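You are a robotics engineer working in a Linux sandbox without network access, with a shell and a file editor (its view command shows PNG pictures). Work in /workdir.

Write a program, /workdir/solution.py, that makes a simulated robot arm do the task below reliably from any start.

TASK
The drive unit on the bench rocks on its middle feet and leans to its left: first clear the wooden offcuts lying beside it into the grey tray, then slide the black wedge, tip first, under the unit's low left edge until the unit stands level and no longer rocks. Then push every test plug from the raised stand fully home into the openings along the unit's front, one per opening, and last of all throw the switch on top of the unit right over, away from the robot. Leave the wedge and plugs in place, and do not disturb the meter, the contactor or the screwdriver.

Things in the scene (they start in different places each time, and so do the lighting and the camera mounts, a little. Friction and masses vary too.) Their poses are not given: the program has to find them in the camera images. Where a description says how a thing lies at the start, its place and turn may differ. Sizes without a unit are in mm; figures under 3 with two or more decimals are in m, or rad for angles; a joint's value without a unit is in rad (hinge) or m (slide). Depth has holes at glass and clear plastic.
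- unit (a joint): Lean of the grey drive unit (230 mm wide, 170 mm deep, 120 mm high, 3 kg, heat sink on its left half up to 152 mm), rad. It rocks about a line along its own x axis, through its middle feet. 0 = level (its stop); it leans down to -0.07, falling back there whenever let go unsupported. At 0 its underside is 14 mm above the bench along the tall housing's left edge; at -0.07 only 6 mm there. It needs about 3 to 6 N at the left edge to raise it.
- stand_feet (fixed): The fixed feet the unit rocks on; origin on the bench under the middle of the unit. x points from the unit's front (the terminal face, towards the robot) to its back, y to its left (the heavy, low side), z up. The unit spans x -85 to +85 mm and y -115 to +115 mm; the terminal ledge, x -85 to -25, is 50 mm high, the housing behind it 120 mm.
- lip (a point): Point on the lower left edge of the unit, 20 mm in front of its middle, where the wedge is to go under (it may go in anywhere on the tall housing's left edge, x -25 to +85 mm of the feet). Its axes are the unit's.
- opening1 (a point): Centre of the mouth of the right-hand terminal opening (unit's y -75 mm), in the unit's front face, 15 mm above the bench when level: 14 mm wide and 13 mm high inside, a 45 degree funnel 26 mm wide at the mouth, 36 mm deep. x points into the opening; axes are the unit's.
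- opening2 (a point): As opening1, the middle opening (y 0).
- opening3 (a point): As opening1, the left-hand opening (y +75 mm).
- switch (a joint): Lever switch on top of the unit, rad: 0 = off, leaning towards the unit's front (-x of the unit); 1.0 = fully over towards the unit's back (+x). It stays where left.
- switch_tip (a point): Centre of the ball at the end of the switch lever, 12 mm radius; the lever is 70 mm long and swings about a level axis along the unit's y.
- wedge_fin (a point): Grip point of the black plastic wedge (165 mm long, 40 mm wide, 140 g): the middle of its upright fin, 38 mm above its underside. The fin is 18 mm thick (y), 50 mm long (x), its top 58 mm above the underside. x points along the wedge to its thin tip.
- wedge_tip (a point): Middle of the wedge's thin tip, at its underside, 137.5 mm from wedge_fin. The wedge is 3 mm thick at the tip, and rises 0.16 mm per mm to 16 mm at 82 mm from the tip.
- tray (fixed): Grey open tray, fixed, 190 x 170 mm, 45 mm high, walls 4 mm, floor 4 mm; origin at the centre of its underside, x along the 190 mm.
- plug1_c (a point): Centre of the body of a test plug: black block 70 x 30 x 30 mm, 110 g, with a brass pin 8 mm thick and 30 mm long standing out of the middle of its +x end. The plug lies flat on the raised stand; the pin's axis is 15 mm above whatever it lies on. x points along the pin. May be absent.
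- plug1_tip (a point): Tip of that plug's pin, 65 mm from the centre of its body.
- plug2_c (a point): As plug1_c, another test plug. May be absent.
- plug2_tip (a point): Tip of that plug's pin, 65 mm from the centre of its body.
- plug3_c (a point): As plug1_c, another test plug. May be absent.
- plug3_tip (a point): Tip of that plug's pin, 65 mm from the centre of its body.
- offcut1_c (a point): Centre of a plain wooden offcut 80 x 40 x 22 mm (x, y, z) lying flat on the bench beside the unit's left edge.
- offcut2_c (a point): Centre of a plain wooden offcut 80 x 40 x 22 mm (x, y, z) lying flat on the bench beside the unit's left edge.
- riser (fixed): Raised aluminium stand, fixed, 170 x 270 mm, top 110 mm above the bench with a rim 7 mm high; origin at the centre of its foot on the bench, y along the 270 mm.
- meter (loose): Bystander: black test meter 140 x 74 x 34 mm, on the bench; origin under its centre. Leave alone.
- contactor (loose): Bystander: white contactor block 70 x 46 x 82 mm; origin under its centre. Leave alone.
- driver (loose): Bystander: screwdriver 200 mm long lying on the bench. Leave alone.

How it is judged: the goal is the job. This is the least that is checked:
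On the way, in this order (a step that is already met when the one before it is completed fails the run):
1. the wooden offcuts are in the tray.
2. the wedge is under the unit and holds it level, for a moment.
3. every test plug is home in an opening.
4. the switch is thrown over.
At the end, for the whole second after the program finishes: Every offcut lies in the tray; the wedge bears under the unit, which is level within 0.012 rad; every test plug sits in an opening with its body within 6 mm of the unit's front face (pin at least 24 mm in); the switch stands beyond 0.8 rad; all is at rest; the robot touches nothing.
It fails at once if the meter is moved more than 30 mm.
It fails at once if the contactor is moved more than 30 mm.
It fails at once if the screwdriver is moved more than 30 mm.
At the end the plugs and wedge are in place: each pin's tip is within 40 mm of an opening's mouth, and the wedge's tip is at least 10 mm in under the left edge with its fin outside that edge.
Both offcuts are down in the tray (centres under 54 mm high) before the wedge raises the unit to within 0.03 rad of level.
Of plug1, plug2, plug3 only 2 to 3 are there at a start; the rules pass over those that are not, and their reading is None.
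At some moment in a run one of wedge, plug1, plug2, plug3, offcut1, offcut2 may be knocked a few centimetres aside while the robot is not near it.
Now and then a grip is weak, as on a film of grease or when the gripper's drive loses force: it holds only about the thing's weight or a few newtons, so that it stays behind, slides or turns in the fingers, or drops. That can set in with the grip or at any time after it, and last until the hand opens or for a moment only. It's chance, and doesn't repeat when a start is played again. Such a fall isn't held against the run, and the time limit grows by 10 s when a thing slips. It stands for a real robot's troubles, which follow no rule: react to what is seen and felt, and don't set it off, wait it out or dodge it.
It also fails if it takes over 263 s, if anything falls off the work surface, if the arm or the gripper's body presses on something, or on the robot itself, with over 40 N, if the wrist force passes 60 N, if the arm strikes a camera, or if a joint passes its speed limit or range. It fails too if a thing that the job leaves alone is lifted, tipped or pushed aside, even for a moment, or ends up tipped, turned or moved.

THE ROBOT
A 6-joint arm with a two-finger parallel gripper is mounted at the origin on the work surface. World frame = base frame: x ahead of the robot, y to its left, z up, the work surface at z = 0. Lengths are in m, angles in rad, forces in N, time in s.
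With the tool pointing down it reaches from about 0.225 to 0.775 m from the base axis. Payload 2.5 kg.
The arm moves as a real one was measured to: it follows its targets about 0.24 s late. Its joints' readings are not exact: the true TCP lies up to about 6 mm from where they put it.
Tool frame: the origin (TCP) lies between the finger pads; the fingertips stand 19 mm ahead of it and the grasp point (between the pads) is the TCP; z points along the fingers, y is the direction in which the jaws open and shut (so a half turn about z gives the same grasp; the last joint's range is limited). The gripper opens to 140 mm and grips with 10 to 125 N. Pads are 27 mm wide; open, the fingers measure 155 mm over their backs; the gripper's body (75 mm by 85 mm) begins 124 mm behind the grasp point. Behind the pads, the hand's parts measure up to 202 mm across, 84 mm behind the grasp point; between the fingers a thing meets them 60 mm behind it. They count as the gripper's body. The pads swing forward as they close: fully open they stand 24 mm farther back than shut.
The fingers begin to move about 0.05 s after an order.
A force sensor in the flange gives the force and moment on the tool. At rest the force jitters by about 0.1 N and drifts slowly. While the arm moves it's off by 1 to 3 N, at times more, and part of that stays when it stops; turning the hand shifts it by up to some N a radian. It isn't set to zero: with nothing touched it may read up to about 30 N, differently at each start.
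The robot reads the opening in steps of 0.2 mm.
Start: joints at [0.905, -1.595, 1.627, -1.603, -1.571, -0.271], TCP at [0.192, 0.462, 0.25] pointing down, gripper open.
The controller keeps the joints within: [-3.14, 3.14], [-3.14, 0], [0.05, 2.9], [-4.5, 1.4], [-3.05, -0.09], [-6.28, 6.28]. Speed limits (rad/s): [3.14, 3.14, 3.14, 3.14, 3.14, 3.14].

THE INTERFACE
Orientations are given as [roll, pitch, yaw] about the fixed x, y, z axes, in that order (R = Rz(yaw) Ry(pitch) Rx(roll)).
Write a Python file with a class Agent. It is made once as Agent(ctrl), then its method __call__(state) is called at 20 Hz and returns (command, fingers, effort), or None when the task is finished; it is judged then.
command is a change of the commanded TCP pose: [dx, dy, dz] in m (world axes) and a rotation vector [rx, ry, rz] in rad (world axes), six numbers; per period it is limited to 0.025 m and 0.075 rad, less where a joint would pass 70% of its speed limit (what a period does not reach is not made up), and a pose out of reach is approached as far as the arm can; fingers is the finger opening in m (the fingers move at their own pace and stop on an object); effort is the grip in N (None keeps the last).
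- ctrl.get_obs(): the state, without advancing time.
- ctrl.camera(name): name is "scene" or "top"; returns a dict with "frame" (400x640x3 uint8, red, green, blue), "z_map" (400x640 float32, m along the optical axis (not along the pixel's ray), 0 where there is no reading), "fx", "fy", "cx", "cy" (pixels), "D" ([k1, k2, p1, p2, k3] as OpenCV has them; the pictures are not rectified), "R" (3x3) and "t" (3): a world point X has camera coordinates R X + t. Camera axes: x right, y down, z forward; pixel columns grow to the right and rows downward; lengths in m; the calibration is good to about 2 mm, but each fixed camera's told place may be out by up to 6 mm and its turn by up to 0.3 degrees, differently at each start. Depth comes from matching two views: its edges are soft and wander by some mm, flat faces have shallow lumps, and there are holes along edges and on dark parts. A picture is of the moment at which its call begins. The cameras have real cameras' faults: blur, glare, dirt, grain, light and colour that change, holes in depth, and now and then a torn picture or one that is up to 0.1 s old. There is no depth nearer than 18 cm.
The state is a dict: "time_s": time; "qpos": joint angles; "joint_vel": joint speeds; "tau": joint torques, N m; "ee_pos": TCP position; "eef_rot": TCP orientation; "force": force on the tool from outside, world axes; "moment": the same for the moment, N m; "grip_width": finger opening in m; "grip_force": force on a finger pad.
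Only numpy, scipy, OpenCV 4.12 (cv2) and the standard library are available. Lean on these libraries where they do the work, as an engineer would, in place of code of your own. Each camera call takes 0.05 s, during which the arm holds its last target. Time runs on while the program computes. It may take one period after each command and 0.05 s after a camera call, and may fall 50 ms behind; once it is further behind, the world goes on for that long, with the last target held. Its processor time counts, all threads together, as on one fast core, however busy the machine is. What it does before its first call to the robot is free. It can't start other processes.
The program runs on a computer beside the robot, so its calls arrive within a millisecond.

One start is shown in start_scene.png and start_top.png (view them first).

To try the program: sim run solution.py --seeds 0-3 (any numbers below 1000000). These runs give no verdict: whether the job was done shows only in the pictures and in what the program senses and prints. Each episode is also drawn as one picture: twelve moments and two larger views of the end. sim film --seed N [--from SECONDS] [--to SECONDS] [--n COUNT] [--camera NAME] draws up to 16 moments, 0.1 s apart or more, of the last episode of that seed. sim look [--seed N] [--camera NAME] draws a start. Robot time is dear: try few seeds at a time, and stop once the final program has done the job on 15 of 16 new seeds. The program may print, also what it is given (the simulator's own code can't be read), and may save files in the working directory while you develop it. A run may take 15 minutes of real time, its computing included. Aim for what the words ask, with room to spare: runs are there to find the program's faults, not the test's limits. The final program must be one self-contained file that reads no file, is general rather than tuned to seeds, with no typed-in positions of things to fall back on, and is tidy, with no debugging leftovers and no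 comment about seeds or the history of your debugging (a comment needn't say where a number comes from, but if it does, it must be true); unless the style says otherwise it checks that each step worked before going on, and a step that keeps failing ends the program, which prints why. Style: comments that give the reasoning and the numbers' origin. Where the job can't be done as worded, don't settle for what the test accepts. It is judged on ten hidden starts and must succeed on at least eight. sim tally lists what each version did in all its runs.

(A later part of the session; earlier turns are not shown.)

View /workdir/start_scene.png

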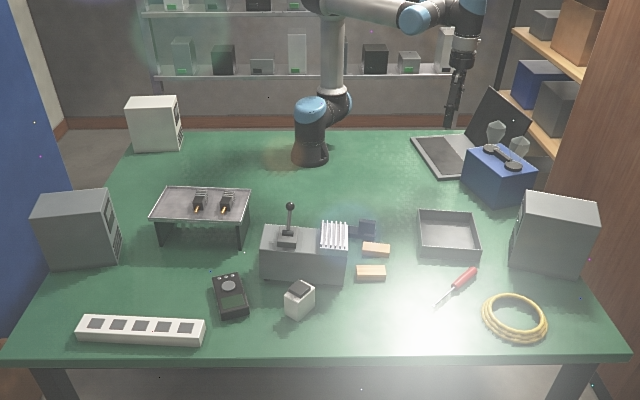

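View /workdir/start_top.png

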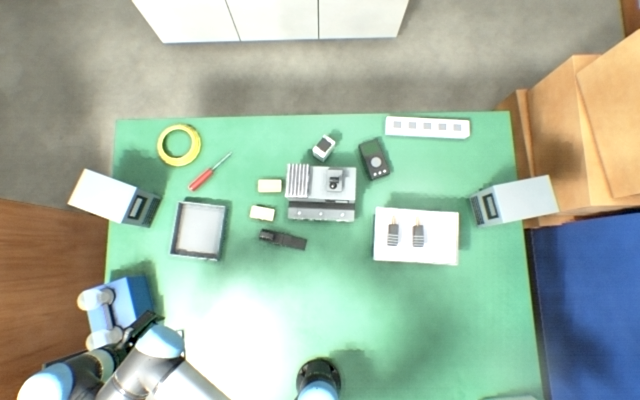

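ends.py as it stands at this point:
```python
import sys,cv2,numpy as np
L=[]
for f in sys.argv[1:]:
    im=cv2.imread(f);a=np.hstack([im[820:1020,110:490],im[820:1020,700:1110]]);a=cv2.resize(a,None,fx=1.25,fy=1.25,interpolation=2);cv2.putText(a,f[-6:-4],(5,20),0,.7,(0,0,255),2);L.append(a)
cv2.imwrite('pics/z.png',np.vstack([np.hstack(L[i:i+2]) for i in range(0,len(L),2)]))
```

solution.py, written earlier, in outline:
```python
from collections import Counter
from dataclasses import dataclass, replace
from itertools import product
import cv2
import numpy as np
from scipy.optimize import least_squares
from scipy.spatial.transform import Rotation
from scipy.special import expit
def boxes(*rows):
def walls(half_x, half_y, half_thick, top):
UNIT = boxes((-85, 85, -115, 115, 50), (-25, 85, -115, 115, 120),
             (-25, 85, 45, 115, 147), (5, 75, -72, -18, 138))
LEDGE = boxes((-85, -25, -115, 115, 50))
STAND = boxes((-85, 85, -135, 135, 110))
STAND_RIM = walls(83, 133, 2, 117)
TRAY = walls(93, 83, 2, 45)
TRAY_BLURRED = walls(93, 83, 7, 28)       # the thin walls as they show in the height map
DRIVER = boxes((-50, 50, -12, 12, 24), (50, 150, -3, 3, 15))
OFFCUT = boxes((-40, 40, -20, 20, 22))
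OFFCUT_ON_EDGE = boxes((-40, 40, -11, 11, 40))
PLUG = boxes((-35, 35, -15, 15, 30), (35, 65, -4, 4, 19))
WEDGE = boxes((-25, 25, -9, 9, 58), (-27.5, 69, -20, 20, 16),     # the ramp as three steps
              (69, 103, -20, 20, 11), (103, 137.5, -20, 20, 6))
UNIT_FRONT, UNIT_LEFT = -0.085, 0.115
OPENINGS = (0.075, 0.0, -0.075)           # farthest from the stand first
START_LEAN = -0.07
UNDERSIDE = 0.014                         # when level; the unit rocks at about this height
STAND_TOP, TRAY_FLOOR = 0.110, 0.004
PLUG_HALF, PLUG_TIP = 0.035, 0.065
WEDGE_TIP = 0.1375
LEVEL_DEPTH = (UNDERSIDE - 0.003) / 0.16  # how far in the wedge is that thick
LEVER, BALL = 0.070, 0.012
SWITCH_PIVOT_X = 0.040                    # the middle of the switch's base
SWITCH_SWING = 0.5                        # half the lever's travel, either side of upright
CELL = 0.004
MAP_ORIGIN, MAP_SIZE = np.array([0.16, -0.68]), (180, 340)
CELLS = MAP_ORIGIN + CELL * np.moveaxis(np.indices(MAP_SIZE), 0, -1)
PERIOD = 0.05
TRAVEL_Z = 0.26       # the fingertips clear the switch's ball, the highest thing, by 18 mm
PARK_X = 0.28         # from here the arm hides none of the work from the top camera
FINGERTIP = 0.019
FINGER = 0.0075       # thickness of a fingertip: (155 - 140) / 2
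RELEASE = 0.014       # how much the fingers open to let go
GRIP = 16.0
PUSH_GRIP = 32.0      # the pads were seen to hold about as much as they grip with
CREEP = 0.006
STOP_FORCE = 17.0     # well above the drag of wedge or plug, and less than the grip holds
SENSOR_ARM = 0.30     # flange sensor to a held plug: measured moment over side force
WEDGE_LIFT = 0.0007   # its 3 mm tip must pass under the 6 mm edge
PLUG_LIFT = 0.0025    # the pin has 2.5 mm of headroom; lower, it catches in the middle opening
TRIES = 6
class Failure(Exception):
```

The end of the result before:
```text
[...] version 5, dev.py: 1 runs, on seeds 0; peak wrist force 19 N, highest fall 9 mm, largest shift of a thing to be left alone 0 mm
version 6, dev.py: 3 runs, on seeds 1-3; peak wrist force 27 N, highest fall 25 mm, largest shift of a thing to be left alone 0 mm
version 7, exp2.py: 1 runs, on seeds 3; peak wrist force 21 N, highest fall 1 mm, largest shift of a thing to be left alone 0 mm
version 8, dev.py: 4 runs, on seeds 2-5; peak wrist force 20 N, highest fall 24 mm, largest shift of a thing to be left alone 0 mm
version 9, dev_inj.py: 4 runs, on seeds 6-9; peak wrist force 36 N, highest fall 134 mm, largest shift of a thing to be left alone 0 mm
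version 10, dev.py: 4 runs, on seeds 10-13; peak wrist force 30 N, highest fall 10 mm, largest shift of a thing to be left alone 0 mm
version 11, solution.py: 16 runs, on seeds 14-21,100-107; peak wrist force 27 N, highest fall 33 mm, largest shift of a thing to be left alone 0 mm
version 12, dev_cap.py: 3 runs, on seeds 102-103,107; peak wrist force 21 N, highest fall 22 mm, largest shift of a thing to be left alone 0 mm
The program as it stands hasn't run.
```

```bash
cd /workdir && tail -75 solution.py; cat t3.py; cat patch.py; awk 'length>112{print FILENAME": "FNR": "length}' solution.py
```

```text
        self.begin("draw the wedge out")
        bench = self.bench
        wedge, grasp = self.easiest(bench.wedges)
        points = bench.obstacles(wedge, bench.unit)
        out = wedge
        while bench.unit.gap(out.world(WEDGE_TIP)) < 0.03 and clearance(as_load(out), points) > 0.012:
            out = replace(out, xy=out.world(-0.004))
        yield from self.take(wedge, grasp)
        yield from self.arm.ease_up(WEDGE_LIFT)
        yield from self.arm.must_move(self.arm.target + np.r_[out.xy - wedge.xy, 0], speed=0.03)
        yield from self.arm.settle()
        yield from self.arm.release()

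    def plug_pose(self, y, gap):
        """A plug on the axis of the opening at y, its body gap away from the face."""
        unit = self.bench.unit
        return Thing(PLUG, unit.world(UNIT_FRONT - PLUG_HALF - gap, y), unit.yaw)

    def fetch_plug(self, plugs, openings):
        """Lay a plug before an opening. Until one has shown the hand-eye offset there, stop to look."""
        y = openings[0]
        self.begin(f"fetch a plug for the opening at y {1000 * y:.0f}")
        self.plug_stops[y] = 0
        # A dropped plug goes first: it may lie in the way of the others.
        plug, grasp = self.easiest([p for p in plugs if p.z < STAND_TOP / 2] or plugs)
        gap = 0.05 if grasp.sideways else 0.06        # the pin's tip 20 or 30 mm before the face
        points = self.bench.obstacles(plug)
        # Beside the stand the opened hand may need the plug set down a little to the left.
        goal = max((self.plug_pose(y + aside, gap) for aside in (0.0, 0.007, 0.014)),
                   key=lambda pose: min(clearance(grasp.hand(pose, grasp.release), points), 0.018))
        yield from self.carry(plug, goal, grasp)
        if not grasp.sideways:
            return
        yield from self.grip_again(grasp)
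        if self.aimed:
            yield from self.insert(y, gap, grasp)
        else:
            yield from self.arm.release()
            self.note_landing(PLUG, grasp)

    def push_plug(self, plug, y):
        self.begin(f"push home the plug at y {1000 * y:.0f}")
        _, grasp = plan_grasp(plug, self.bench.obstacles(plug), self.failed_grasps, sideways_only=True)
        yield from self.take(plug, grasp)
        # Unless the pin is well in, it is drawn clear of the face while the plug is lined up.
        gap = self.plug_gap(plug)
        yield from self.insert(y, gap if gap < 0.02 else max(gap, 0.04), grasp)

    def insert(self, y, gap, grasp):
        stopped = yield from self.slide(lambda s: self.plug_pose(y, -s), -gap, 0.0, grasp, PLUG_LIFT, True)
        self.plug_stops[y] += stopped
        self.note_landing(PLUG, grasp)

    def throw_switch(self, ball):
        """Push the ball over with the flat back of the shut fingers, until the lever's stop is felt."""
        self.begin("throw the switch")
        arm, unit = self.arm, self.bench.unit
        z = ball[2] + FINGERTIP - 0.012
        end = SWITCH_PIVOT_X + LEVER * np.sin(SWITCH_SWING)

        def behind(x, height):
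            return np.r_[unit.world(x - BALL - FINGER, ball[1]) + self.offset, height]

        arm.fingers, arm.effort = 0.0, 60.0       # shut firmly, so that the fingers do not give
        yield from arm.must_move(behind(ball[0] - 0.02, TRAVEL_Z), self.facing(unit.yaw + np.pi / 2))
        yield from arm.settle()
        yield from arm.must_move(arm.at_height(z), speed=0.08, limit=10)
        yield from arm.settle()
        free = yield from arm.move(behind(max(end - 0.014, ball[0] - 0.01), z), speed=0.03, limit=12)
        if free:
            free = yield from arm.move(behind(end + 0.014, z), speed=CREEP, steady=True, limit=7)
        short = end - unit.local(arm.state["ee_pos"][:2] - self.offset)[0] - BALL - FINGER
        self.switch_stopped = not free and short < 0.018
        self.report_stop(not free, short)
        yield from arm.move(arm.target - 0.012 * np.r_[unit.axes[0], 0], limit=40)
import sys; from solution import *
import pickle,glob,time
np.set_printoptions(precision=3,suppress=True,linewidth=200)
fs=sorted(glob.glob('data/cap_*.pkl'))
class C:
    def __init__(s,f): s.d=pickle.load(open(f,'rb')); s.i=0
    def camera(s,n): s.i+=1; return s.d[n][s.i%len(s.d[n])]
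def draw(b,extra=()):
    im=cv2.applyColorMap(np.uint8(np.clip(np.sqrt(b.view.height/.2),0,1)*255),cv2.COLORMAP_BONE);im[b.unexplained,2]=160
    im=cv2.resize(im,None,fx=2,fy=2)
    for ts,col in(([b.unit,b.stand,b.tray,b.driver],(0,255,0)),(b.wedges+b.offcuts+b.plugs,(0,255,255)),(extra,(255,0,255))):
        for t in ts:
            for p in t.outline(): i,j=((p[:2]-MAP_ORIGIN)/CELL*2+.5).round().astype(int); im[np.clip(i,0,359),np.clip(j,0,679)]=col
    return im[::-1,::-1][:300,40:640]
if __name__=='__main__':
  ims=[]
  for i,f in enumerate(fs):
    t0=time.process_time();b=Bench(C(f));t1=time.process_time();b.update();t2=time.process_time()
    g=[plan_grasp(t,b.obstacles(t)) for t in b.offcuts+b.wedges+b.plugs]
    pl=plan_tray_place(b,b.offcuts[0],g[0][1]); r0=plan_carry(b,b.offcuts[0],pl,g[0][1]);t3=time.process_time()
    dis=b.disturbed();im0=b.offcuts;b.offcuts=[];w=b.wedges[0];l=plan_lane(b,w);r=plan_carry(b,w,l.pose(l.start),g[2][1]);t4=time.process_time()
    pts=b.obstacles(w,b.unit);room=min(clearance(as_load(l.pose(d)),pts) for d in np.linspace(l.start,.05,20));b.offcuts=im0
    print(i,b.missing(),b.plug_count,dis,'%.1f %.2f %.2f %.2f'%(t1-t0,t2-t1,t3-t2,t4-t3),np.array([x[0] for x in g])*1e3,'lane %.3f %.2f room %.3f'%(l.entry,l.skew,room),len(r),'%.3f %.3f'%(r[0].z,r0[0].z),'%.2f'%b.switch()[0],b.switch()[1])
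    ims.append(draw(b,[pl]+r[1:]))
  ims+=[ims[0]*0]*2
  for k in(0,1):cv2.imwrite(f'pics/d{k}.png',np.vstack([np.hstack(ims[k*18+i*3:k*18+i*3+3]) for i in range(6)]))


import pickle as _pk, os as _os, time as _tm
_A=Agent
class Agent(_A):
    def __init__(s,ctrl):
        s.L=[];s.V=[];s.dir=None;s.shots=[]
        class P:
            def camera(_,n):
                c=ctrl.camera(n)
                if n=='top': s.shots=(s.shots+[c['frame']])[-5:]
                return c
        super().__init__(P())
    def __call__(s,st):
        if s.dir is None:
            s.dir='runs/%d_%d'%(_tm.time()*1000%1e9,_os.getpid());_os.makedirs(s.dir);print(s.dir);s.lv=None;s.n=0
        r=super().__call__(st)
        s.L.append(np.r_[st['time_s'],s.arm.target,st['ee_pos'],st['force'],st['grip_width'],st['grip_force'],st['moment'],s.arm.yaw])
        b=s.bench
        if b is not None and b.view is not s.lv:
            s.lv=b.view;s.n+=1
            d=lambda t:(t.shape,t.xy,t.yaw,t.z,t.lean)
            _pk.dump(dict(t=st['time_s'],img=np.float32(b.view.image),h=b.view.height,rgb=s.shots,eye=b.top.centre,rays=np.float32(b.top.rays),fixed=[d(t) for t in(b.unit,b.stand,b.tray,b.driver)],loose=[d(t) for t in b.wedges+b.offcuts+b.plugs],un=b.unexplained),open(s.dir+'/v%02d.pkl'%s.n,'wb'))
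        if r is None or len(s.L)%20==0 or np.linalg.norm(st['force']-s.L[0][7:10])>30: np.save(s.dir+'/log.npy',np.array(s.L))
        return r
```

```bash
cd /workdir && cat > t12.py <<'E'
from t3 import *
for i,f in enumerate(fs):
    t0=time.process_time();b=Bench(C(f));t1=time.process_time();b.update();t2=time.process_time()
    g=[plan_grasp(t,b.obstacles(t),[]) for t in b.offcuts+b.wedges+b.plugs]
    print(i,b.missing(),b.plug_count,len(b.offcuts),'%.1f %.2f'%(t1-t0,t2-t1),np.round([x[0]*1e3 for x in g]),[int(x[1].sideways) for x in g])
E
python3 t12.py
```

```bash
cd /workdir && cat solution.py patch.py > dev.py; sim run dev.py --seeds 103,107 2>&1 | tee r2b.txt
```

```text
0 None 2 2 2.0 0.42 [16. 16. 16. 16. 16.] [1, 1, 1, 1, 1]
1 None 3 2 1.9 0.49 [16. 16. 16. 16. 16. 16.] [1, 1, 1, 1, 1, 1]
2 None 2 2 1.9 0.44 [16. 16. 16. 16. 16.] [1, 1, 1, 1, 1]
3 None 3 2 1.9 0.49 [16. 16. 16. 16. 16. 16.] [1, 1, 1, 1, 1, 1]
4 None 2 2 1.8 0.44 [ 9. 16. 16. 16. 16.] [1, 1, 1, 1, 1]
5 None 3 2 2.0 0.52 [16. 16. 16. 16. 16. 16.] [1, 1, 1, 1, 1, 1]
6 None 3 2 2.0 0.50 [15. 16. 16. 16. 16. 16.] [1, 1, 1, 1, 1, 1]
7 None 3 2 2.0 0.52 [12. 16. 16. 16. 16. 16.] [1, 1, 1, 1, 1, 1]
8 None 3 2 2.0 0.50 [16. 16. 16. 16. 15. 16.] [1, 1, 1, 1, 1, 1]
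9 None 2 2 2.0 0.44 [15. 16. 16. 16. 16.] [1, 1, 1, 1, 1]
10 None 2 2 1.8 0.40 [15. 16. 16. 16. 16.] [1, 1, 1, 1, 1]
11 None 2 2 1.8 0.41 [16. 16. 16. 16. 16.] [1, 1, 1, 1, 1]
12 None 3 2 1.8 0.48 [16.  9. 16. 16. 16. 16.] [1, 1, 1, 1, 1, 1]
13 None 3 2 1.9 0.49 [16. 16. 16. 16. 16. 16.] [1, 1, 1, 1, 1, 1]
14 None 2 2 1.8 0.39 [16. 11. 16. 16. 16.] [1, 1, 1, 1, 1]
15 None 2 2 1.8 0.41 [16. 16. 16. 16. 16.] [1, 1, 1, 1, 1]
16 None 2 2 1.9 0.42 [13. 16. 16. 16. 16.] [0, 1, 1, 1, 1]
17 None 2 2 1.8 0.40 [16. 16. 16. 16. 16.] [1, 1, 1, 1, 1]
18 None 2 2 1.8 0.41 [16. 16. 16. 16. 16.] [1, 1, 1, 1, 1]
19 None 2 2 1.8 0.43 [16. 16. 16. 16. 16.] [1, 1, 1, 1, 1]
20 None 3 2 2.0 0.52 [16. 13. 16. 16. 16. 16.] [1, 1, 1, 1, 1, 1]
21 None 3 2 2.0 0.49 [16. 16. 16. 16. 16. 16.] [1, 1, 1, 1, 1, 1]
22 None 2 2 1.9 0.41 [16. 16. 16. 16. 16.] [1, 1, 1, 1, 1]
23 None 2 2 1.8 0.40 [16. 16. 16. 16. 16.] [1, 1, 1, 1, 1]
24 None 3 2 1.8 0.47 [14. 14. 16. 16. 16. 16.] [1, 1, 1, 1, 1, 1]
25 None 2 2 1.8 0.37 [16. 16. 16. 16. 16.] [1, 1, 1, 1, 1]
26 None 2 2 1.6 0.37 [14. 16. 16. 16. 16.] [1, 1, 1, 1, 1]
27 None 3 2 1.7 0.44 [16. 13. 16. 16. 16. 16.] [1, 1, 1, 1, 1, 1]
28 None 2 2 1.7 0.38 [16. 16. 16. 16. 16.] [1, 1, 1, 1, 1]
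29 None 3 2 1.8 0.44 [16. 16. 16. 16. 16. 16.] [1, 1, 1, 1, 1, 1]
30 None 3 2 1.8 0.45 [16. 16. 16. 16. 16. 16.] [1, 1, 1, 1, 1, 1]
31 None 3 2 1.8 0.47 [16. 16. 16. 16. 16. 16.] [1, 1, 1, 1, 1, 1]
32 None 3 2 1.8 0.47 [16. 16. 16. 16. 16. 16.] [1, 1, 1, 1, 1, 1]
33 None 2 2 1.8 0.39 [15. 16. 16. 16. 16.] [1, 1, 1, 1, 1]
```

```text
seed 103: ran (187.89 s, 18.24 s of it while the program computed)
  peaks (forces smoothed over 0.04 s; joint_speed as a share of its limit): {'wrist_N': 21.14, 'joint_speed': 0.42}
  printed:
    runs/227141449_30441
       2.0 s  put an offcut in the tray
      19.8 s  hand-eye offset [ 0.1 -0.4] mm
      19.8 s  put an offcut in the tray
      24.2 s  trying again: something was moved
      27.0 s  put an offcut in the tray
      43.6 s  set the wedge
      65.7 s  stop felt 1.8 mm before its expected place
      69.7 s  wedge 64 mm in, lean -0.005 rad
      69.7 s  fetch a plug for the opening at y 75
      91.2 s  hand-eye offset [-0.2 -3.1] mm
      91.2 s  wedge 65 mm in, lean -0.003 rad
      91.2 s  plug at y 75: 45.8 mm from the face
      91.2 s  push home the plug at y 75
     107.0 s  stop felt -1.6 mm before its expected place
     110.5 s  hand-eye offset [-0.2 -3.2] mm
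     110.5 s  wedge 64 mm in, lean -0.004 rad
     110.5 s  plug at y 75: 1.3 mm from the face
     110.5 s  fetch a plug for the opening at y 0
     128.1 s  wedge 65 mm in, lean -0.006 rad
     128.1 s  plug at y 75: 1.7 mm from the face
     128.1 s  plug at y 0: 63.5 mm from the face
     128.1 s  push home the plug at y 0
     144.7 s  stop felt -0.6 mm before its expected place
     148.3 s  hand-eye offset [-0.1 -4.2] mm
     148.3 s  wedge 64 mm in, lean -0.005 rad
     148.3 s  plug at y 75: 2.1 mm from the face
     148.3 s  plug at y 0: -0.5 mm from the face
     148.3 s  fetch a plug for the opening at y -75
     168.8 s  stop felt -0.9 mm before its expected place
     172.3 s  hand-eye offset [-0.2 -2.6] mm
     172.3 s  wedge 64 mm in, lean -0.005 rad
     172.3 s  plug at y 75: 1.2 mm from the face
     172.3 s  plug at y 0: -0.4 mm from the face
     172.3 s  plug at y -75: -0.7 mm from the face
     172.3 s  switch at -0.06 rad
     172.3 s  throw the switch
     182.2 s  stop felt 2.5 mm before its expected place
     185.2 s  wedge 64 mm in, lean -0.002 rad
     185.2 s  plug at y 75: 1.6 mm from the face
     185.2 s  plug at y 0: -1.1 mm from the face
     185.2 s  plug at y -75: 0.6 mm from the face
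     185.2 s  switch at 0.90 rad
     185.2 s  done: offcuts in the tray, unit level, plugs home, switch over
seed 107: ran (163.77 s, 10.43 s of it while the program computed)
  peaks (forces smoothed over 0.04 s; joint_speed as a share of its limit): {'wrist_N': 20.17, 'joint_speed': 0.51}
  printed:
    runs/227141453_30440
       2.0 s  put an offcut in the tray
      19.8 s  hand-eye offset [0.5 2.5] mm
      19.8 s  put an offcut in the tray
      35.4 s  set the wedge
      46.3 s  trying again: the thing slipped out
      49.7 s  set the wedge
      76.3 s  stop felt 1.1 mm before its expected place
      80.4 s  wedge 68 mm in, lean -0.000 rad
      80.4 s  fetch a plug for the opening at y 75
     100.2 s  wedge 69 mm in, lean 0.002 rad
     100.2 s  plug at y 75: 62.2 mm from the face
     100.2 s  push home the plug at y 75
     104.2 s  trying again: something was moved
     106.7 s  wedge 70 mm in, lean 0.000 rad
     106.7 s  plug at y 75: 62.7 mm from the face
     106.7 s  push home the plug at y 75
     121.7 s  stop felt 0.6 mm before its expected place
     125.2 s  hand-eye offset [1. 1.] mm
     125.2 s  wedge 69 mm in, lean -0.004 rad
     125.2 s  plug at y 75: 1.0 mm from the face
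     125.2 s  fetch a plug for the opening at y 0
     146.1 s  stop felt 1.3 mm before its expected place
     149.6 s  hand-eye offset [0.8 3.1] mm
     149.6 s  wedge 69 mm in, lean 0.000 rad
     149.6 s  plug at y 75: 1.2 mm from the face
     149.6 s  plug at y 0: 0.1 mm from the face
     149.6 s  switch at -0.13 rad
     149.6 s  throw the switch
     158.6 s  stop felt 4.6 mm before its expected place
     161.5 s  wedge 69 mm in, lean -0.000 rad
     161.5 s  plug at y 75: 0.3 mm from the face
     161.5 s  plug at y 0: -1.1 mm from the face
     161.5 s  switch at 0.90 rad
     161.5 s  done: offcuts in the tray, unit level, plugs home, switch over
seed 103 drawn, picture: /workdir/pics/film_74_103.png
seed 107 drawn, picture: /workdir/pics/film_74_107.png
2 run
```

View /workdir/pics/film_74_103.png

View /workdir/pics/film_74_107.png

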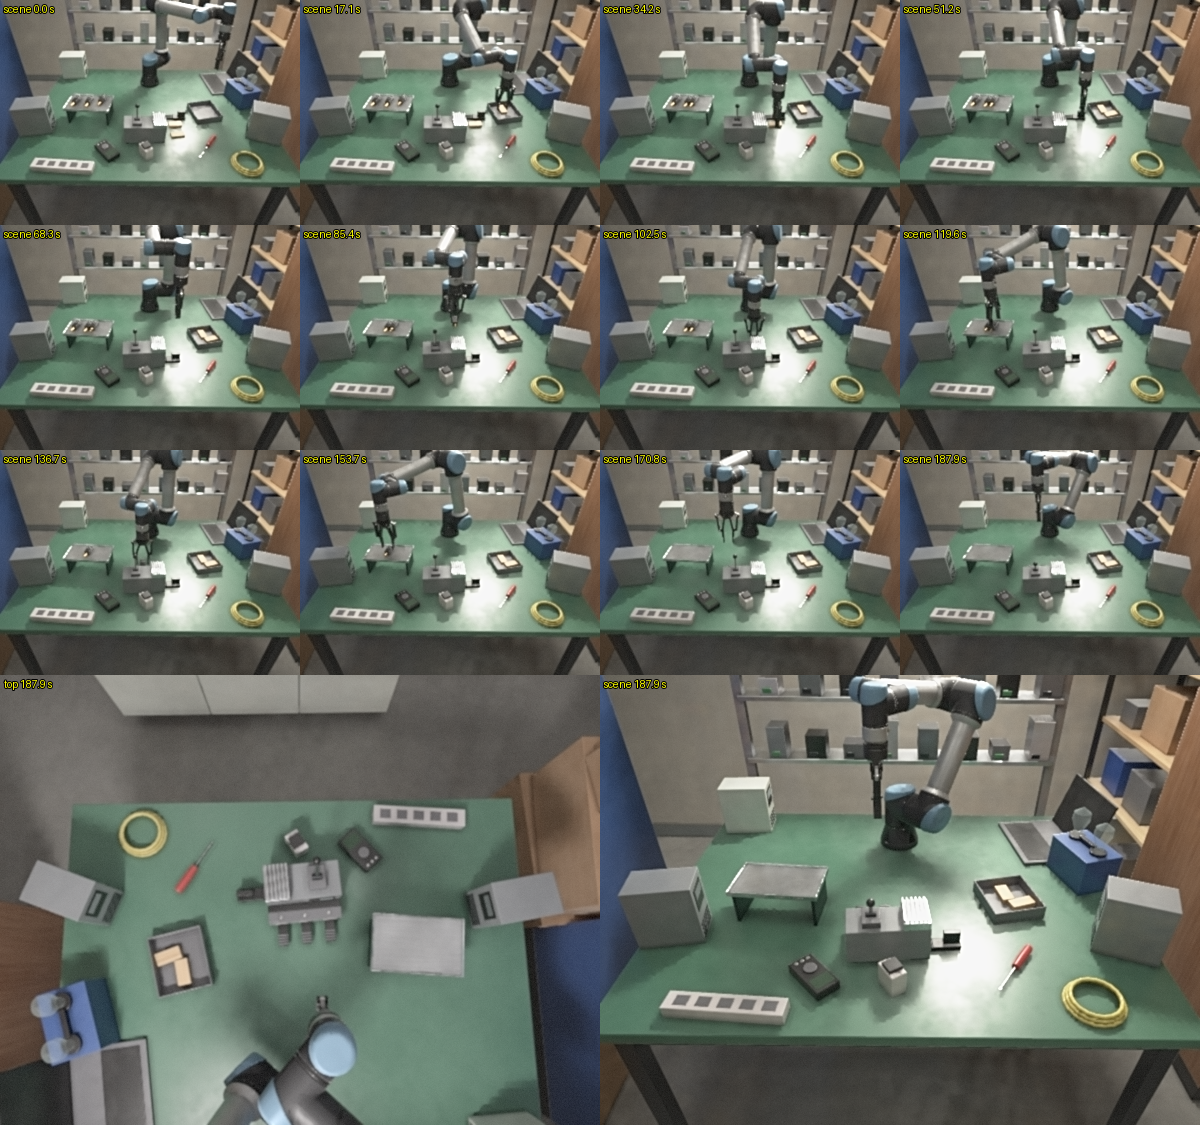

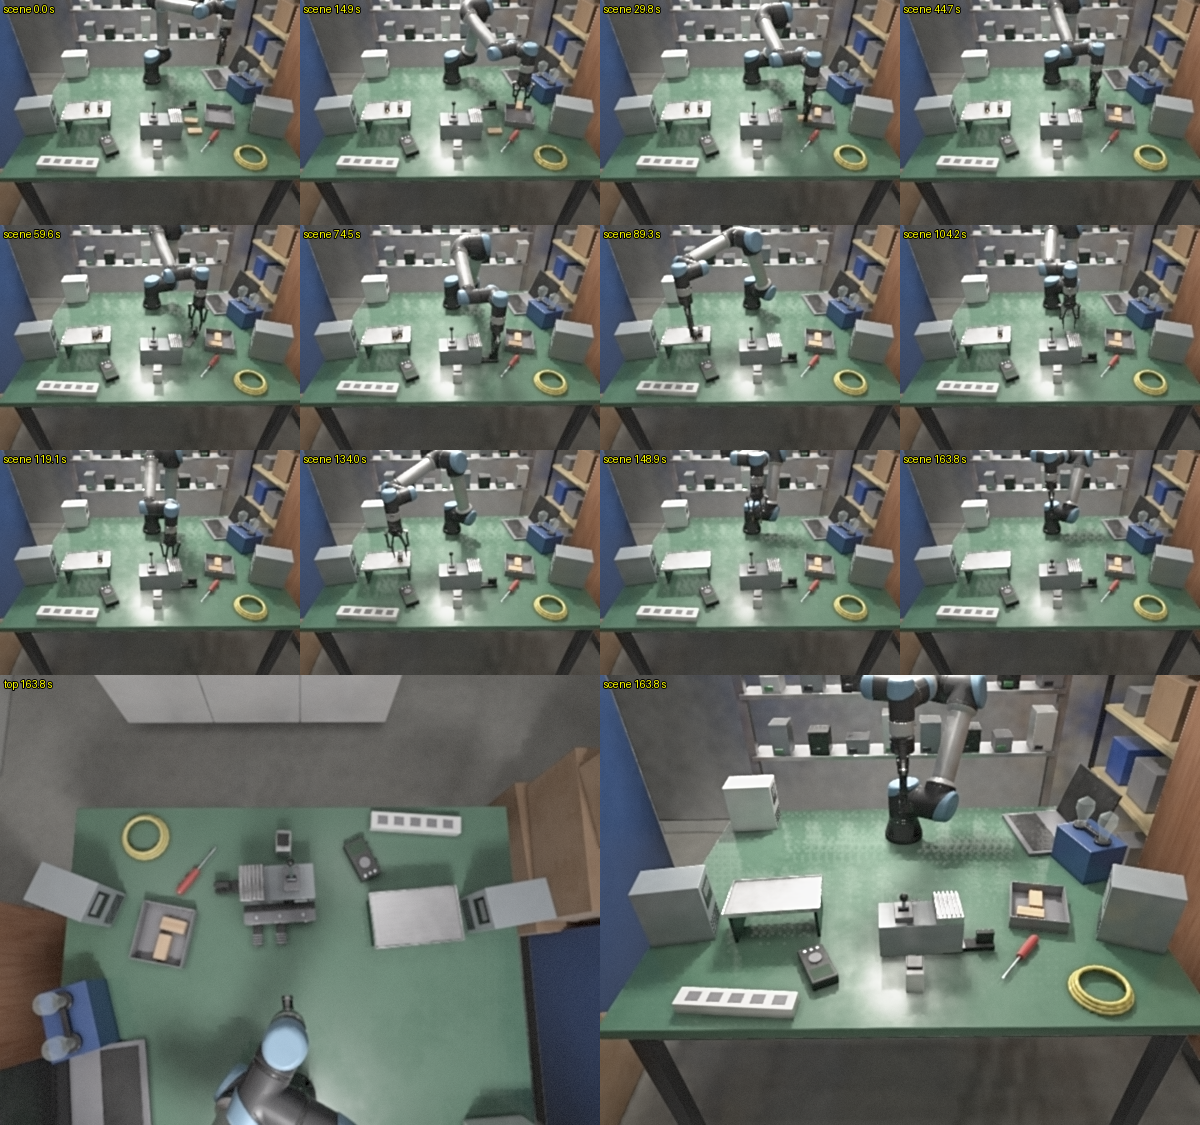

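```bash
cd /workdir && ls r*.txt; grep -h "switch at" r*.txt | awk '{print $5}' | sort -g | tr '\n' ' '; echo; grep -n "blurs into\|about as the square" solution.py; cat ed.py
```

```text
r1.txt
r2.txt
r2b.txt
-0.13 -0.09 -0.07 -0.06 -0.06 -0.05 -0.04 -0.02 0.01 0.01 0.03 0.05 0.10 0.11 0.11 0.13 0.86 0.87 0.87 0.88 0.88 0.88 0.89 0.90 0.90 0.90 0.90 0.90 0.91 0.91 0.91 0.92 
578:        # The pads stand 24 mm back when open to 140, and about as the square of that between.
884:        # The lever blurs into the ball, so that on its stop the angle reads only about 0.87.
s=open('solution.py').read()
def R(a,b):
    global s
    assert s.count(a)==1,a
    s=s.replace(a,b)
def B(a,b,new):
    global s
    i=s.index(a);j=s.index(b,i);s=s[:i]+new+s[j:]
def W(): open('solution.py','w').write(s)
```

```bash
cd /workdir && python3 - <<'E'
exec(open('ed.py').read())
R("# The lever blurs into the ball, so that on its stop the angle reads only about 0.87.",
  "# The felt stop decides; the camera, measured to read 0.84 to 0.93 there, only confirms it.")
R("# The pads stand 24 mm back when open to 140, and about as the square of that between.",
  "# The pads stand 24 mm back when open to 140; between, that is modelled as a parabola.")
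W()
E
python3 -m pyflakes solution.py 2>/dev/null; python3 -c "import solution"; md5sum solution.py; sim run solution.py --seeds 200-207 > r3.txt 2>&1; awk -f f.awk r3.txt; grep -c "done:" r3.txt; grep "giving up" r3.txt
```

```text
ee919d001e97571e8d498f290248271d  solution.py
seed 200: ran (138.82 s, 7.67 s of it while the program computed)
  peaks (forces smoothed over 0.04 s; joint_speed as a share of its limit): {'wrist_N': 20.09, 'joint_speed': 0.38}
     124.4 s  switch at 0.03 rad
     136.5 s  switch at 0.87 rad
     136.5 s  wedge 67 mm in, lean -0.004 rad
    gaps 0:-0.4 75:-2.6
     136.5 s  done: offcuts in the tray, unit level, plugs home, switch over
seed 201: ran (149.72 s, 7.58 s of it while the program computed)
  peaks (forces smoothed over 0.04 s; joint_speed as a share of its limit): {'wrist_N': 18.49, 'joint_speed': 0.32}
     118.9 s  no stop felt
     135.9 s  switch at 0.05 rad
     147.5 s  switch at 0.90 rad
     147.5 s  wedge 67 mm in, lean -0.003 rad
    gaps 0:0.2 75:3.0
     147.5 s  done: offcuts in the tray, unit level, plugs home, switch over
seed 202: ran (143.75 s, 7.15 s of it while the program computed)
  peaks (forces smoothed over 0.04 s; joint_speed as a share of its limit): {'wrist_N': 21.38, 'joint_speed': 0.34}
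     129.5 s  switch at 0.04 rad
     141.5 s  switch at 0.89 rad
     141.5 s  wedge 65 mm in, lean -0.003 rad
    gaps 0:-2.4 75:-0.1
     141.5 s  done: offcuts in the tray, unit level, plugs home, switch over
seed 203: ran (164.33 s, 8.78 s of it while the program computed)
  peaks (forces smoothed over 0.04 s; joint_speed as a share of its limit): {'wrist_N': 21.42, 'joint_speed': 0.39}
     150.1 s  switch at 0.10 rad
     161.9 s  switch at 0.88 rad
     161.9 s  wedge 67 mm in, lean -0.004 rad
    gaps -75:2.3 0:1.2 75:-0.8
     161.9 s  done: offcuts in the tray, unit level, plugs home, switch over
seed 204: ran (171.82 s, 9.07 s of it while the program computed)
  peaks (forces smoothed over 0.04 s; joint_speed as a share of its limit): {'wrist_N': 27.74, 'joint_speed': 0.35}
      25.5 s  trying again: something was moved
      86.6 s  trying again: the hand met something on its way
     157.4 s  switch at -0.04 rad
     169.4 s  switch at 0.84 rad
     169.4 s  wedge 68 mm in, lean -0.003 rad
    gaps -75:0.9 0:1.6 75:-2.2
     169.4 s  done: offcuts in the tray, unit level, plugs home, switch over
seed 205: ran (138.43 s, 6.28 s of it while the program computed)
  peaks (forces smoothed over 0.04 s; joint_speed as a share of its limit): {'wrist_N': 19.57, 'joint_speed': 0.37}
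     123.7 s  switch at -0.09 rad
     136.2 s  switch at 0.89 rad
     136.2 s  wedge 67 mm in, lean -0.003 rad
    gaps 0:-0.8 75:2.0
     136.2 s  done: offcuts in the tray, unit level, plugs home, switch over
seed 206: ran (164.25 s, 8.5 s of it while the program computed)
  peaks (forces smoothed over 0.04 s; joint_speed as a share of its limit): {'wrist_N': 21.26, 'joint_speed': 0.39}
     149.2 s  switch at -0.06 rad
     161.7 s  switch at 0.90 rad
     161.7 s  wedge 67 mm in, lean -0.003 rad
    gaps -75:1.4 0:1.4 75:1.6
     161.7 s  done: offcuts in the tray, unit level, plugs home, switch over
seed 207: ran (156.92 s, 7.22 s of it while the program computed)
  peaks (forces smoothed over 0.04 s; joint_speed as a share of its limit): {'wrist_N': 19.63, 'joint_speed': 0.39}
      52.5 s  no stop felt
     143.8 s  switch at -0.01 rad
     154.7 s  switch at 0.92 rad
     154.7 s  wedge 69 mm in, lean -0.006 rad
    gaps 0:0.4 75:0.5
     154.7 s  done: offcuts in the tray, unit level, plugs home, switch over
seed 200 drawn, picture: /workdir/pics/film_82_200.png
seed 201 drawn, picture: /workdir/pics/film_82_201.png
seed 202 drawn, picture: /workdir/pics/film_82_202.png
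seed 203 drawn, picture: /workdir/pics/film_82_203.png
seed 204 drawn, picture: /workdir/pics/film_82_204.png
seed 205 drawn, picture: /workdir/pics/film_82_205.png
seed 206 drawn, picture: /workdir/pics/film_82_206.png
seed 207 drawn, picture: /workdir/pics/film_82_207.png
8 run
8
```

```bash
cd /workdir && python3 ends.py pics/film_82_20?.png && cp pics/z.png pics/zA.png; sed -n '/seed 204: ran/,/seed 205: ran/p' r3.txt; sim run solution.py --seeds 208-215 > r4.txt 2>&1; awk -f f.awk r4.txt; grep -c "done:" r4.txt; grep "giving up" r4.txt
```

View /workdir/pics/zA.png

```text
seed 204: ran (171.82 s, 9.07 s of it while the program computed)
  peaks (forces smoothed over 0.04 s; joint_speed as a share of its limit): {'wrist_N': 27.74, 'joint_speed': 0.35}
  printed:
       2.0 s  put an offcut in the tray
      20.1 s  hand-eye offset [0.4 2.6] mm
      20.1 s  put an offcut in the tray
      25.5 s  trying again: something was moved
      28.3 s  put an offcut in the tray
      45.6 s  hand-eye offset [-1.   2.8] mm
      45.6 s  set the wedge
      68.1 s  stop felt -2.9 mm before its expected place
      72.0 s  wedge 69 mm in, lean 0.002 rad
      72.0 s  fetch a plug for the opening at y 75
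      86.6 s  trying again: the hand met something on its way
      89.6 s  wedge 69 mm in, lean -0.000 rad
      89.6 s  plug at y 75: 49.6 mm from the face
      89.6 s  push home the plug at y 75
     104.2 s  stop felt -0.3 mm before its expected place
     107.6 s  hand-eye offset [-0.9  3.6] mm
     107.6 s  wedge 69 mm in, lean 0.001 rad
     107.6 s  plug at y 75: -1.9 mm from the face
     107.6 s  fetch a plug for the opening at y 0
     130.0 s  stop felt -0.6 mm before its expected place
     133.4 s  hand-eye offset [-0.9  4.1] mm
     133.4 s  wedge 69 mm in, lean -0.000 rad
     133.4 s  plug at y 75: -1.9 mm from the face
     133.4 s  plug at y 0: 1.6 mm from the face
     133.4 s  fetch a plug for the opening at y -75
     154.0 s  stop felt 0.4 mm before its expected place
     157.4 s  hand-eye offset [-0.9  3.1] mm
     157.4 s  wedge 69 mm in, lean -0.001 rad
     157.4 s  plug at y 75: -1.9 mm from the face
     157.4 s  plug at y 0: 1.8 mm from the face
     157.4 s  plug at y -75: 0.0 mm from the face
     157.4 s  switch at -0.04 rad
     157.4 s  throw the switch
     166.7 s  stop felt 3.4 mm before its expected place
     169.4 s  wedge 68 mm in, lean -0.003 rad
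     169.4 s  plug at y 75: -2.2 mm from the face
     169.4 s  plug at y 0: 1.6 mm from the face
     169.4 s  plug at y -75: 0.9 mm from the face
     169.4 s  switch at 0.84 rad
     169.4 s  done: offcuts in the tray, unit level, plugs home, switch over
seed 205: ran (138.43 s, 6.28 s of it while the program computed)
seed 208: ran (175.74 s, 8.59 s of it while the program computed)
  peaks (forces smoothed over 0.04 s; joint_speed as a share of its limit): {'wrist_N': 20.66, 'joint_speed': 0.28}
      96.0 s  no stop felt
     161.6 s  switch at 0.06 rad
     173.6 s  switch at 0.91 rad
     173.6 s  wedge 68 mm in, lean -0.002 rad
    gaps -75:0.3 0:1.5 75:2.4
     173.6 s  done: offcuts in the tray, unit level, plugs home, switch over
seed 209: ran (180.15 s, 8.95 s of it while the program computed)
  peaks (forces smoothed over 0.04 s; joint_speed as a share of its limit): {'wrist_N': 20.87, 'joint_speed': 0.39}
      95.5 s  no stop felt
     165.5 s  switch at 0.05 rad
     177.7 s  switch at 0.91 rad
     177.7 s  wedge 68 mm in, lean -0.004 rad
    gaps -75:-0.4 0:1.5 75:-1.9
     177.7 s  done: offcuts in the tray, unit level, plugs home, switch over
seed 210: ran (186.64 s, 13.69 s of it while the program computed)
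  peaks (forces smoothed over 0.04 s; joint_speed as a share of its limit): {'wrist_N': 30.45, 'joint_speed': 0.4}
     151.9 s  trying again: the hand met something on its way
     173.0 s  switch at -0.00 rad
     184.4 s  switch at 0.90 rad
     184.4 s  wedge 67 mm in, lean -0.003 rad
    gaps -75:-2.7 0:-1.2 75:-0.3
     184.4 s  done: offcuts in the tray, unit level, plugs home, switch over
seed 211: ran (137.68 s, 7.98 s of it while the program computed)
  peaks (forces smoothed over 0.04 s; joint_speed as a share of its limit): {'wrist_N': 21.44, 'joint_speed': 0.33}
     123.0 s  switch at 0.11 rad
     135.3 s  switch at 0.92 rad
     135.3 s  wedge 69 mm in, lean -0.003 rad
    gaps 0:1.3 75:-0.3
     135.3 s  done: offcuts in the tray, unit level, plugs home, switch over
seed 212: ran (164.56 s, 10.76 s of it while the program computed)
  peaks (forces smoothed over 0.04 s; joint_speed as a share of its limit): {'wrist_N': 20.86, 'joint_speed': 0.39}
     148.9 s  switch at -0.10 rad
     161.9 s  switch at 0.89 rad
     161.9 s  wedge 65 mm in, lean -0.004 rad
    gaps -75:-0.2 0:-2.5 75:0.4
     161.9 s  done: offcuts in the tray, unit level, plugs home, switch over
seed 213: ran (142.0 s, 6.9 s of it while the program computed)
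  peaks (forces smoothed over 0.04 s; joint_speed as a share of its limit): {'wrist_N': 21.28, 'joint_speed': 0.33}
     127.8 s  switch at 0.09 rad
     139.8 s  switch at 0.91 rad
     139.8 s  wedge 69 mm in, lean 0.002 rad
    gaps 0:-1.4 75:3.1
     139.8 s  done: offcuts in the tray, unit level, plugs home, switch over
seed 214: ran (145.17 s, 8.42 s of it while the program computed)
  peaks (forces smoothed over 0.04 s; joint_speed as a share of its limit): {'wrist_N': 19.95, 'joint_speed': 0.37}
      24.0 s  trying again: something was moved
     130.5 s  switch at 0.10 rad
     142.7 s  switch at 0.90 rad
     142.7 s  wedge 66 mm in, lean -0.001 rad
    gaps 0:3.2 75:-0.8
     142.7 s  done: offcuts in the tray, unit level, plugs home, switch over
seed 215: ran (160.32 s, 8.68 s of it while the program computed)
  peaks (forces smoothed over 0.04 s; joint_speed as a share of its limit): {'wrist_N': 22.1, 'joint_speed': 0.4}
     146.3 s  switch at -0.08 rad
     157.9 s  switch at 0.91 rad
     157.9 s  wedge 65 mm in, lean 0.001 rad
    gaps -75:-0.9 0:-2.2 75:2.8
     157.9 s  done: offcuts in the tray, unit level, plugs home, switch over
seed 208 drawn, picture: /workdir/pics/film_90_208.png
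seed 209 drawn, picture: /workdir/pics/film_90_209.png
seed 210 drawn, picture: /workdir/pics/film_90_210.png
seed 211 drawn, picture: /workdir/pics/film_90_211.png
seed 212 drawn, picture: /workdir/pics/film_90_212.png
seed 213 drawn, picture: /workdir/pics/film_90_213.png
seed 214 drawn, picture: /workdir/pics/film_90_214.png
seed 215 drawn, picture: /workdir/pics/film_90_215.png
8 run
8
```

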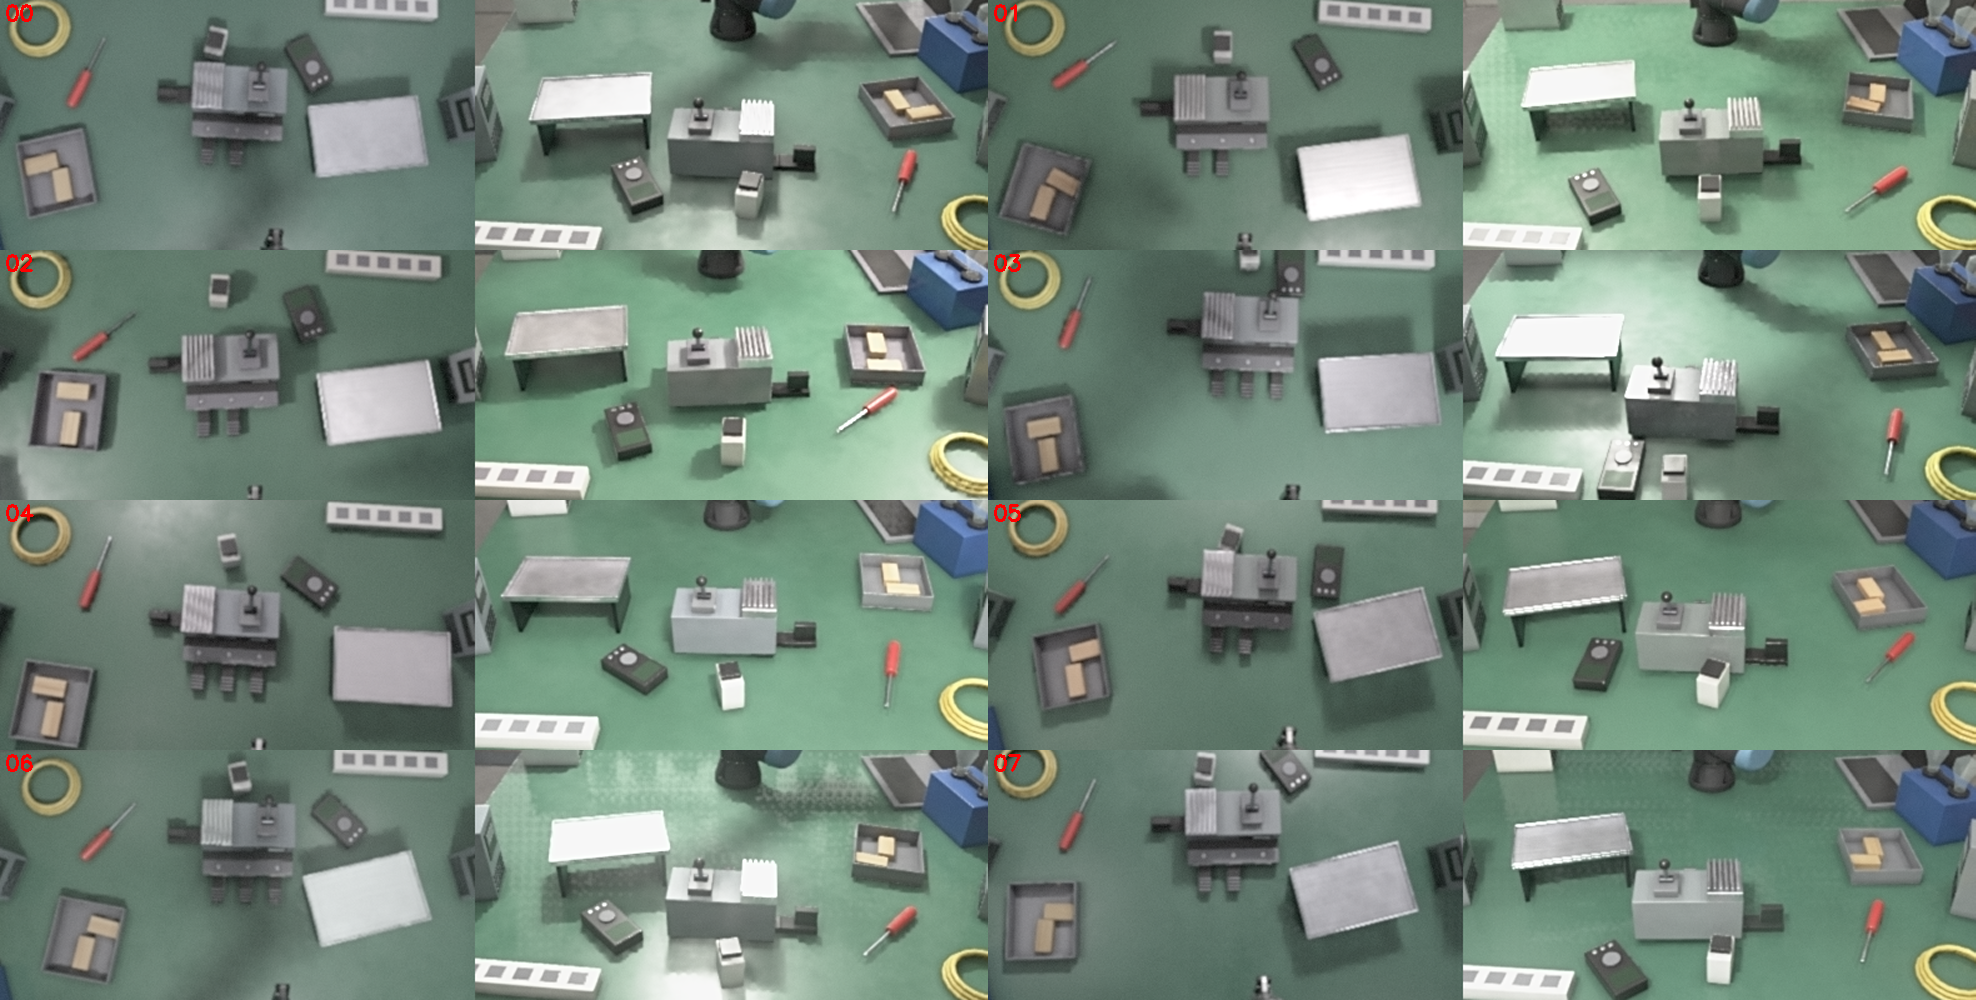

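```bash
cd /workdir && python3 ends.py pics/film_90_2*.png; sim tally | tail -5; md5sum solution.py; grep -h -B2 -A4 "no stop felt\|trying again" r3.txt r4.txt | grep -v offset; cat r3.txt r4.txt | grep -c "put an offcut"; for f in r3.txt r4.txt; do awk '/: ran/{if(s)print s,o,w,f,p; s=$2;o=w=f=p=0} /put an offcut/{o++} /set the wedge/{w++} /fetch a/{f++} /push home/{p++} END{print s,o,w,f,p}' $f; done
```

View /workdir/pics/z.png

```text
version 10, dev.py: 4 runs, on seeds 10-13; peak wrist force 30 N, highest fall 10 mm, largest shift of a thing to be left alone 0 mm
version 11, solution.py: 16 runs, on seeds 14-21,100-107; peak wrist force 27 N, highest fall 33 mm, largest shift of a thing to be left alone 0 mm
version 12, dev_cap.py: 3 runs, on seeds 102-103,107; peak wrist force 21 N, highest fall 22 mm, largest shift of a thing to be left alone 0 mm
version 13, dev.py: 2 runs, on seeds 103,107; peak wrist force 21 N, highest fall 31 mm, largest shift of a thing to be left alone 0 mm
version 14, solution.py as it stands: 16 runs, on seeds 200-215; peak wrist force 30 N, highest fall 33 mm, largest shift of a thing to be left alone 0 mm
ee919d001e97571e8d498f290248271d  solution.py
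      96.5 s  plug at y 75: 2.5 mm from the face
      96.5 s  fetch a plug for the opening at y 0
     118.9 s  no stop felt
     122.4 s  wedge 67 mm in, lean -0.002 rad
     122.4 s  plug at y 75: 3.3 mm from the face
     122.4 s  plug at y 0: 0.3 mm from the face
--
      20.1 s  put an offcut in the tray
      25.5 s  trying again: something was moved
      28.3 s  put an offcut in the tray
      45.6 s  set the wedge
      68.1 s  stop felt -2.9 mm before its expected place
      72.0 s  wedge 69 mm in, lean 0.002 rad
      72.0 s  fetch a plug for the opening at y 75
      86.6 s  trying again: the hand met something on its way
      89.6 s  wedge 69 mm in, lean -0.000 rad
      89.6 s  plug at y 75: 49.6 mm from the face
      89.6 s  push home the plug at y 75
     104.2 s  stop felt -0.3 mm before its expected place
--
      36.1 s  set the wedge
      52.5 s  no stop felt
      56.7 s  set the wedge
      78.5 s  stop felt 1.1 mm before its expected place
      82.7 s  wedge 67 mm in, lean -0.005 rad
      82.7 s  fetch a plug for the opening at y 75
--
      80.3 s  plug at y 75: 48.4 mm from the face
      80.3 s  push home the plug at y 75
      96.0 s  no stop felt
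      99.6 s  wedge 68 mm in, lean -0.001 rad
      99.6 s  plug at y 75: 1.9 mm from the face
      99.6 s  push home the plug at y 75
--
      81.5 s  plug at y 75: 49.9 mm from the face
      81.5 s  push home the plug at y 75
      95.5 s  no stop felt
      99.0 s  wedge 68 mm in, lean -0.004 rad
      99.0 s  plug at y 75: 52.1 mm from the face
      99.0 s  push home the plug at y 75
     113.8 s  stop felt -0.0 mm before its expected place
--
     138.8 s  plug at y 0: -0.5 mm from the face
     138.8 s  fetch a plug for the opening at y -75
     151.9 s  trying again: the hand met something on its way
     154.9 s  wedge 67 mm in, lean -0.005 rad
     154.9 s  plug at y 75: -0.1 mm from the face
     154.9 s  plug at y 0: -0.8 mm from the face
     154.9 s  plug at y -75: 48.6 mm from the face
--
      20.1 s  put an offcut in the tray
      24.0 s  trying again: something was moved
      26.8 s  put an offcut in the tray
      41.5 s  set the wedge
      64.4 s  stop felt -2.0 mm before its expected place
34
200: 2 1 2 1
201: 2 1 2 2
202: 2 1 2 1
203: 2 1 3 1
204: 3 1 3 1
205: 2 1 2 1
206: 2 1 3 1
207: 2 2 2 1
208: 2 1 3 2
209: 2 1 3 2
210: 2 1 3 3
211: 2 1 2 1
212: 2 1 3 1
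213: 2 1 2 1
214: 3 1 2 1
215: 2 1 3 1
```

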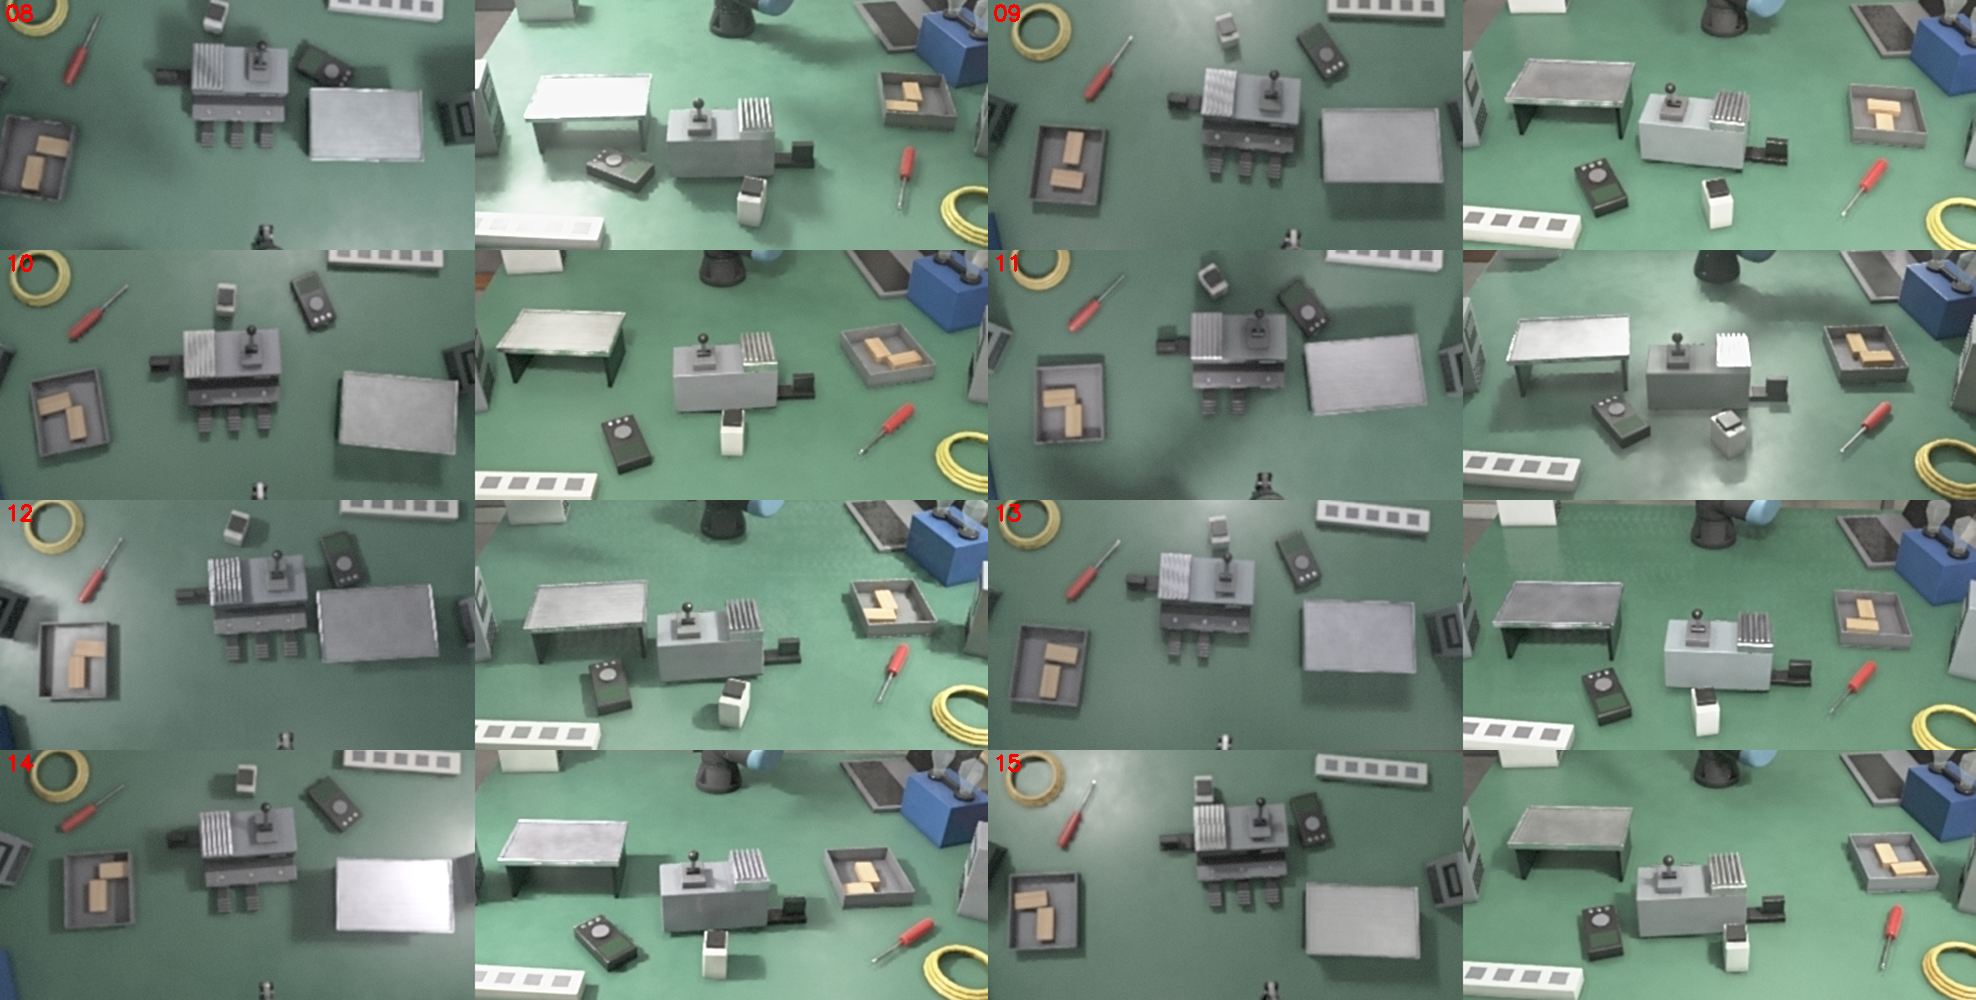

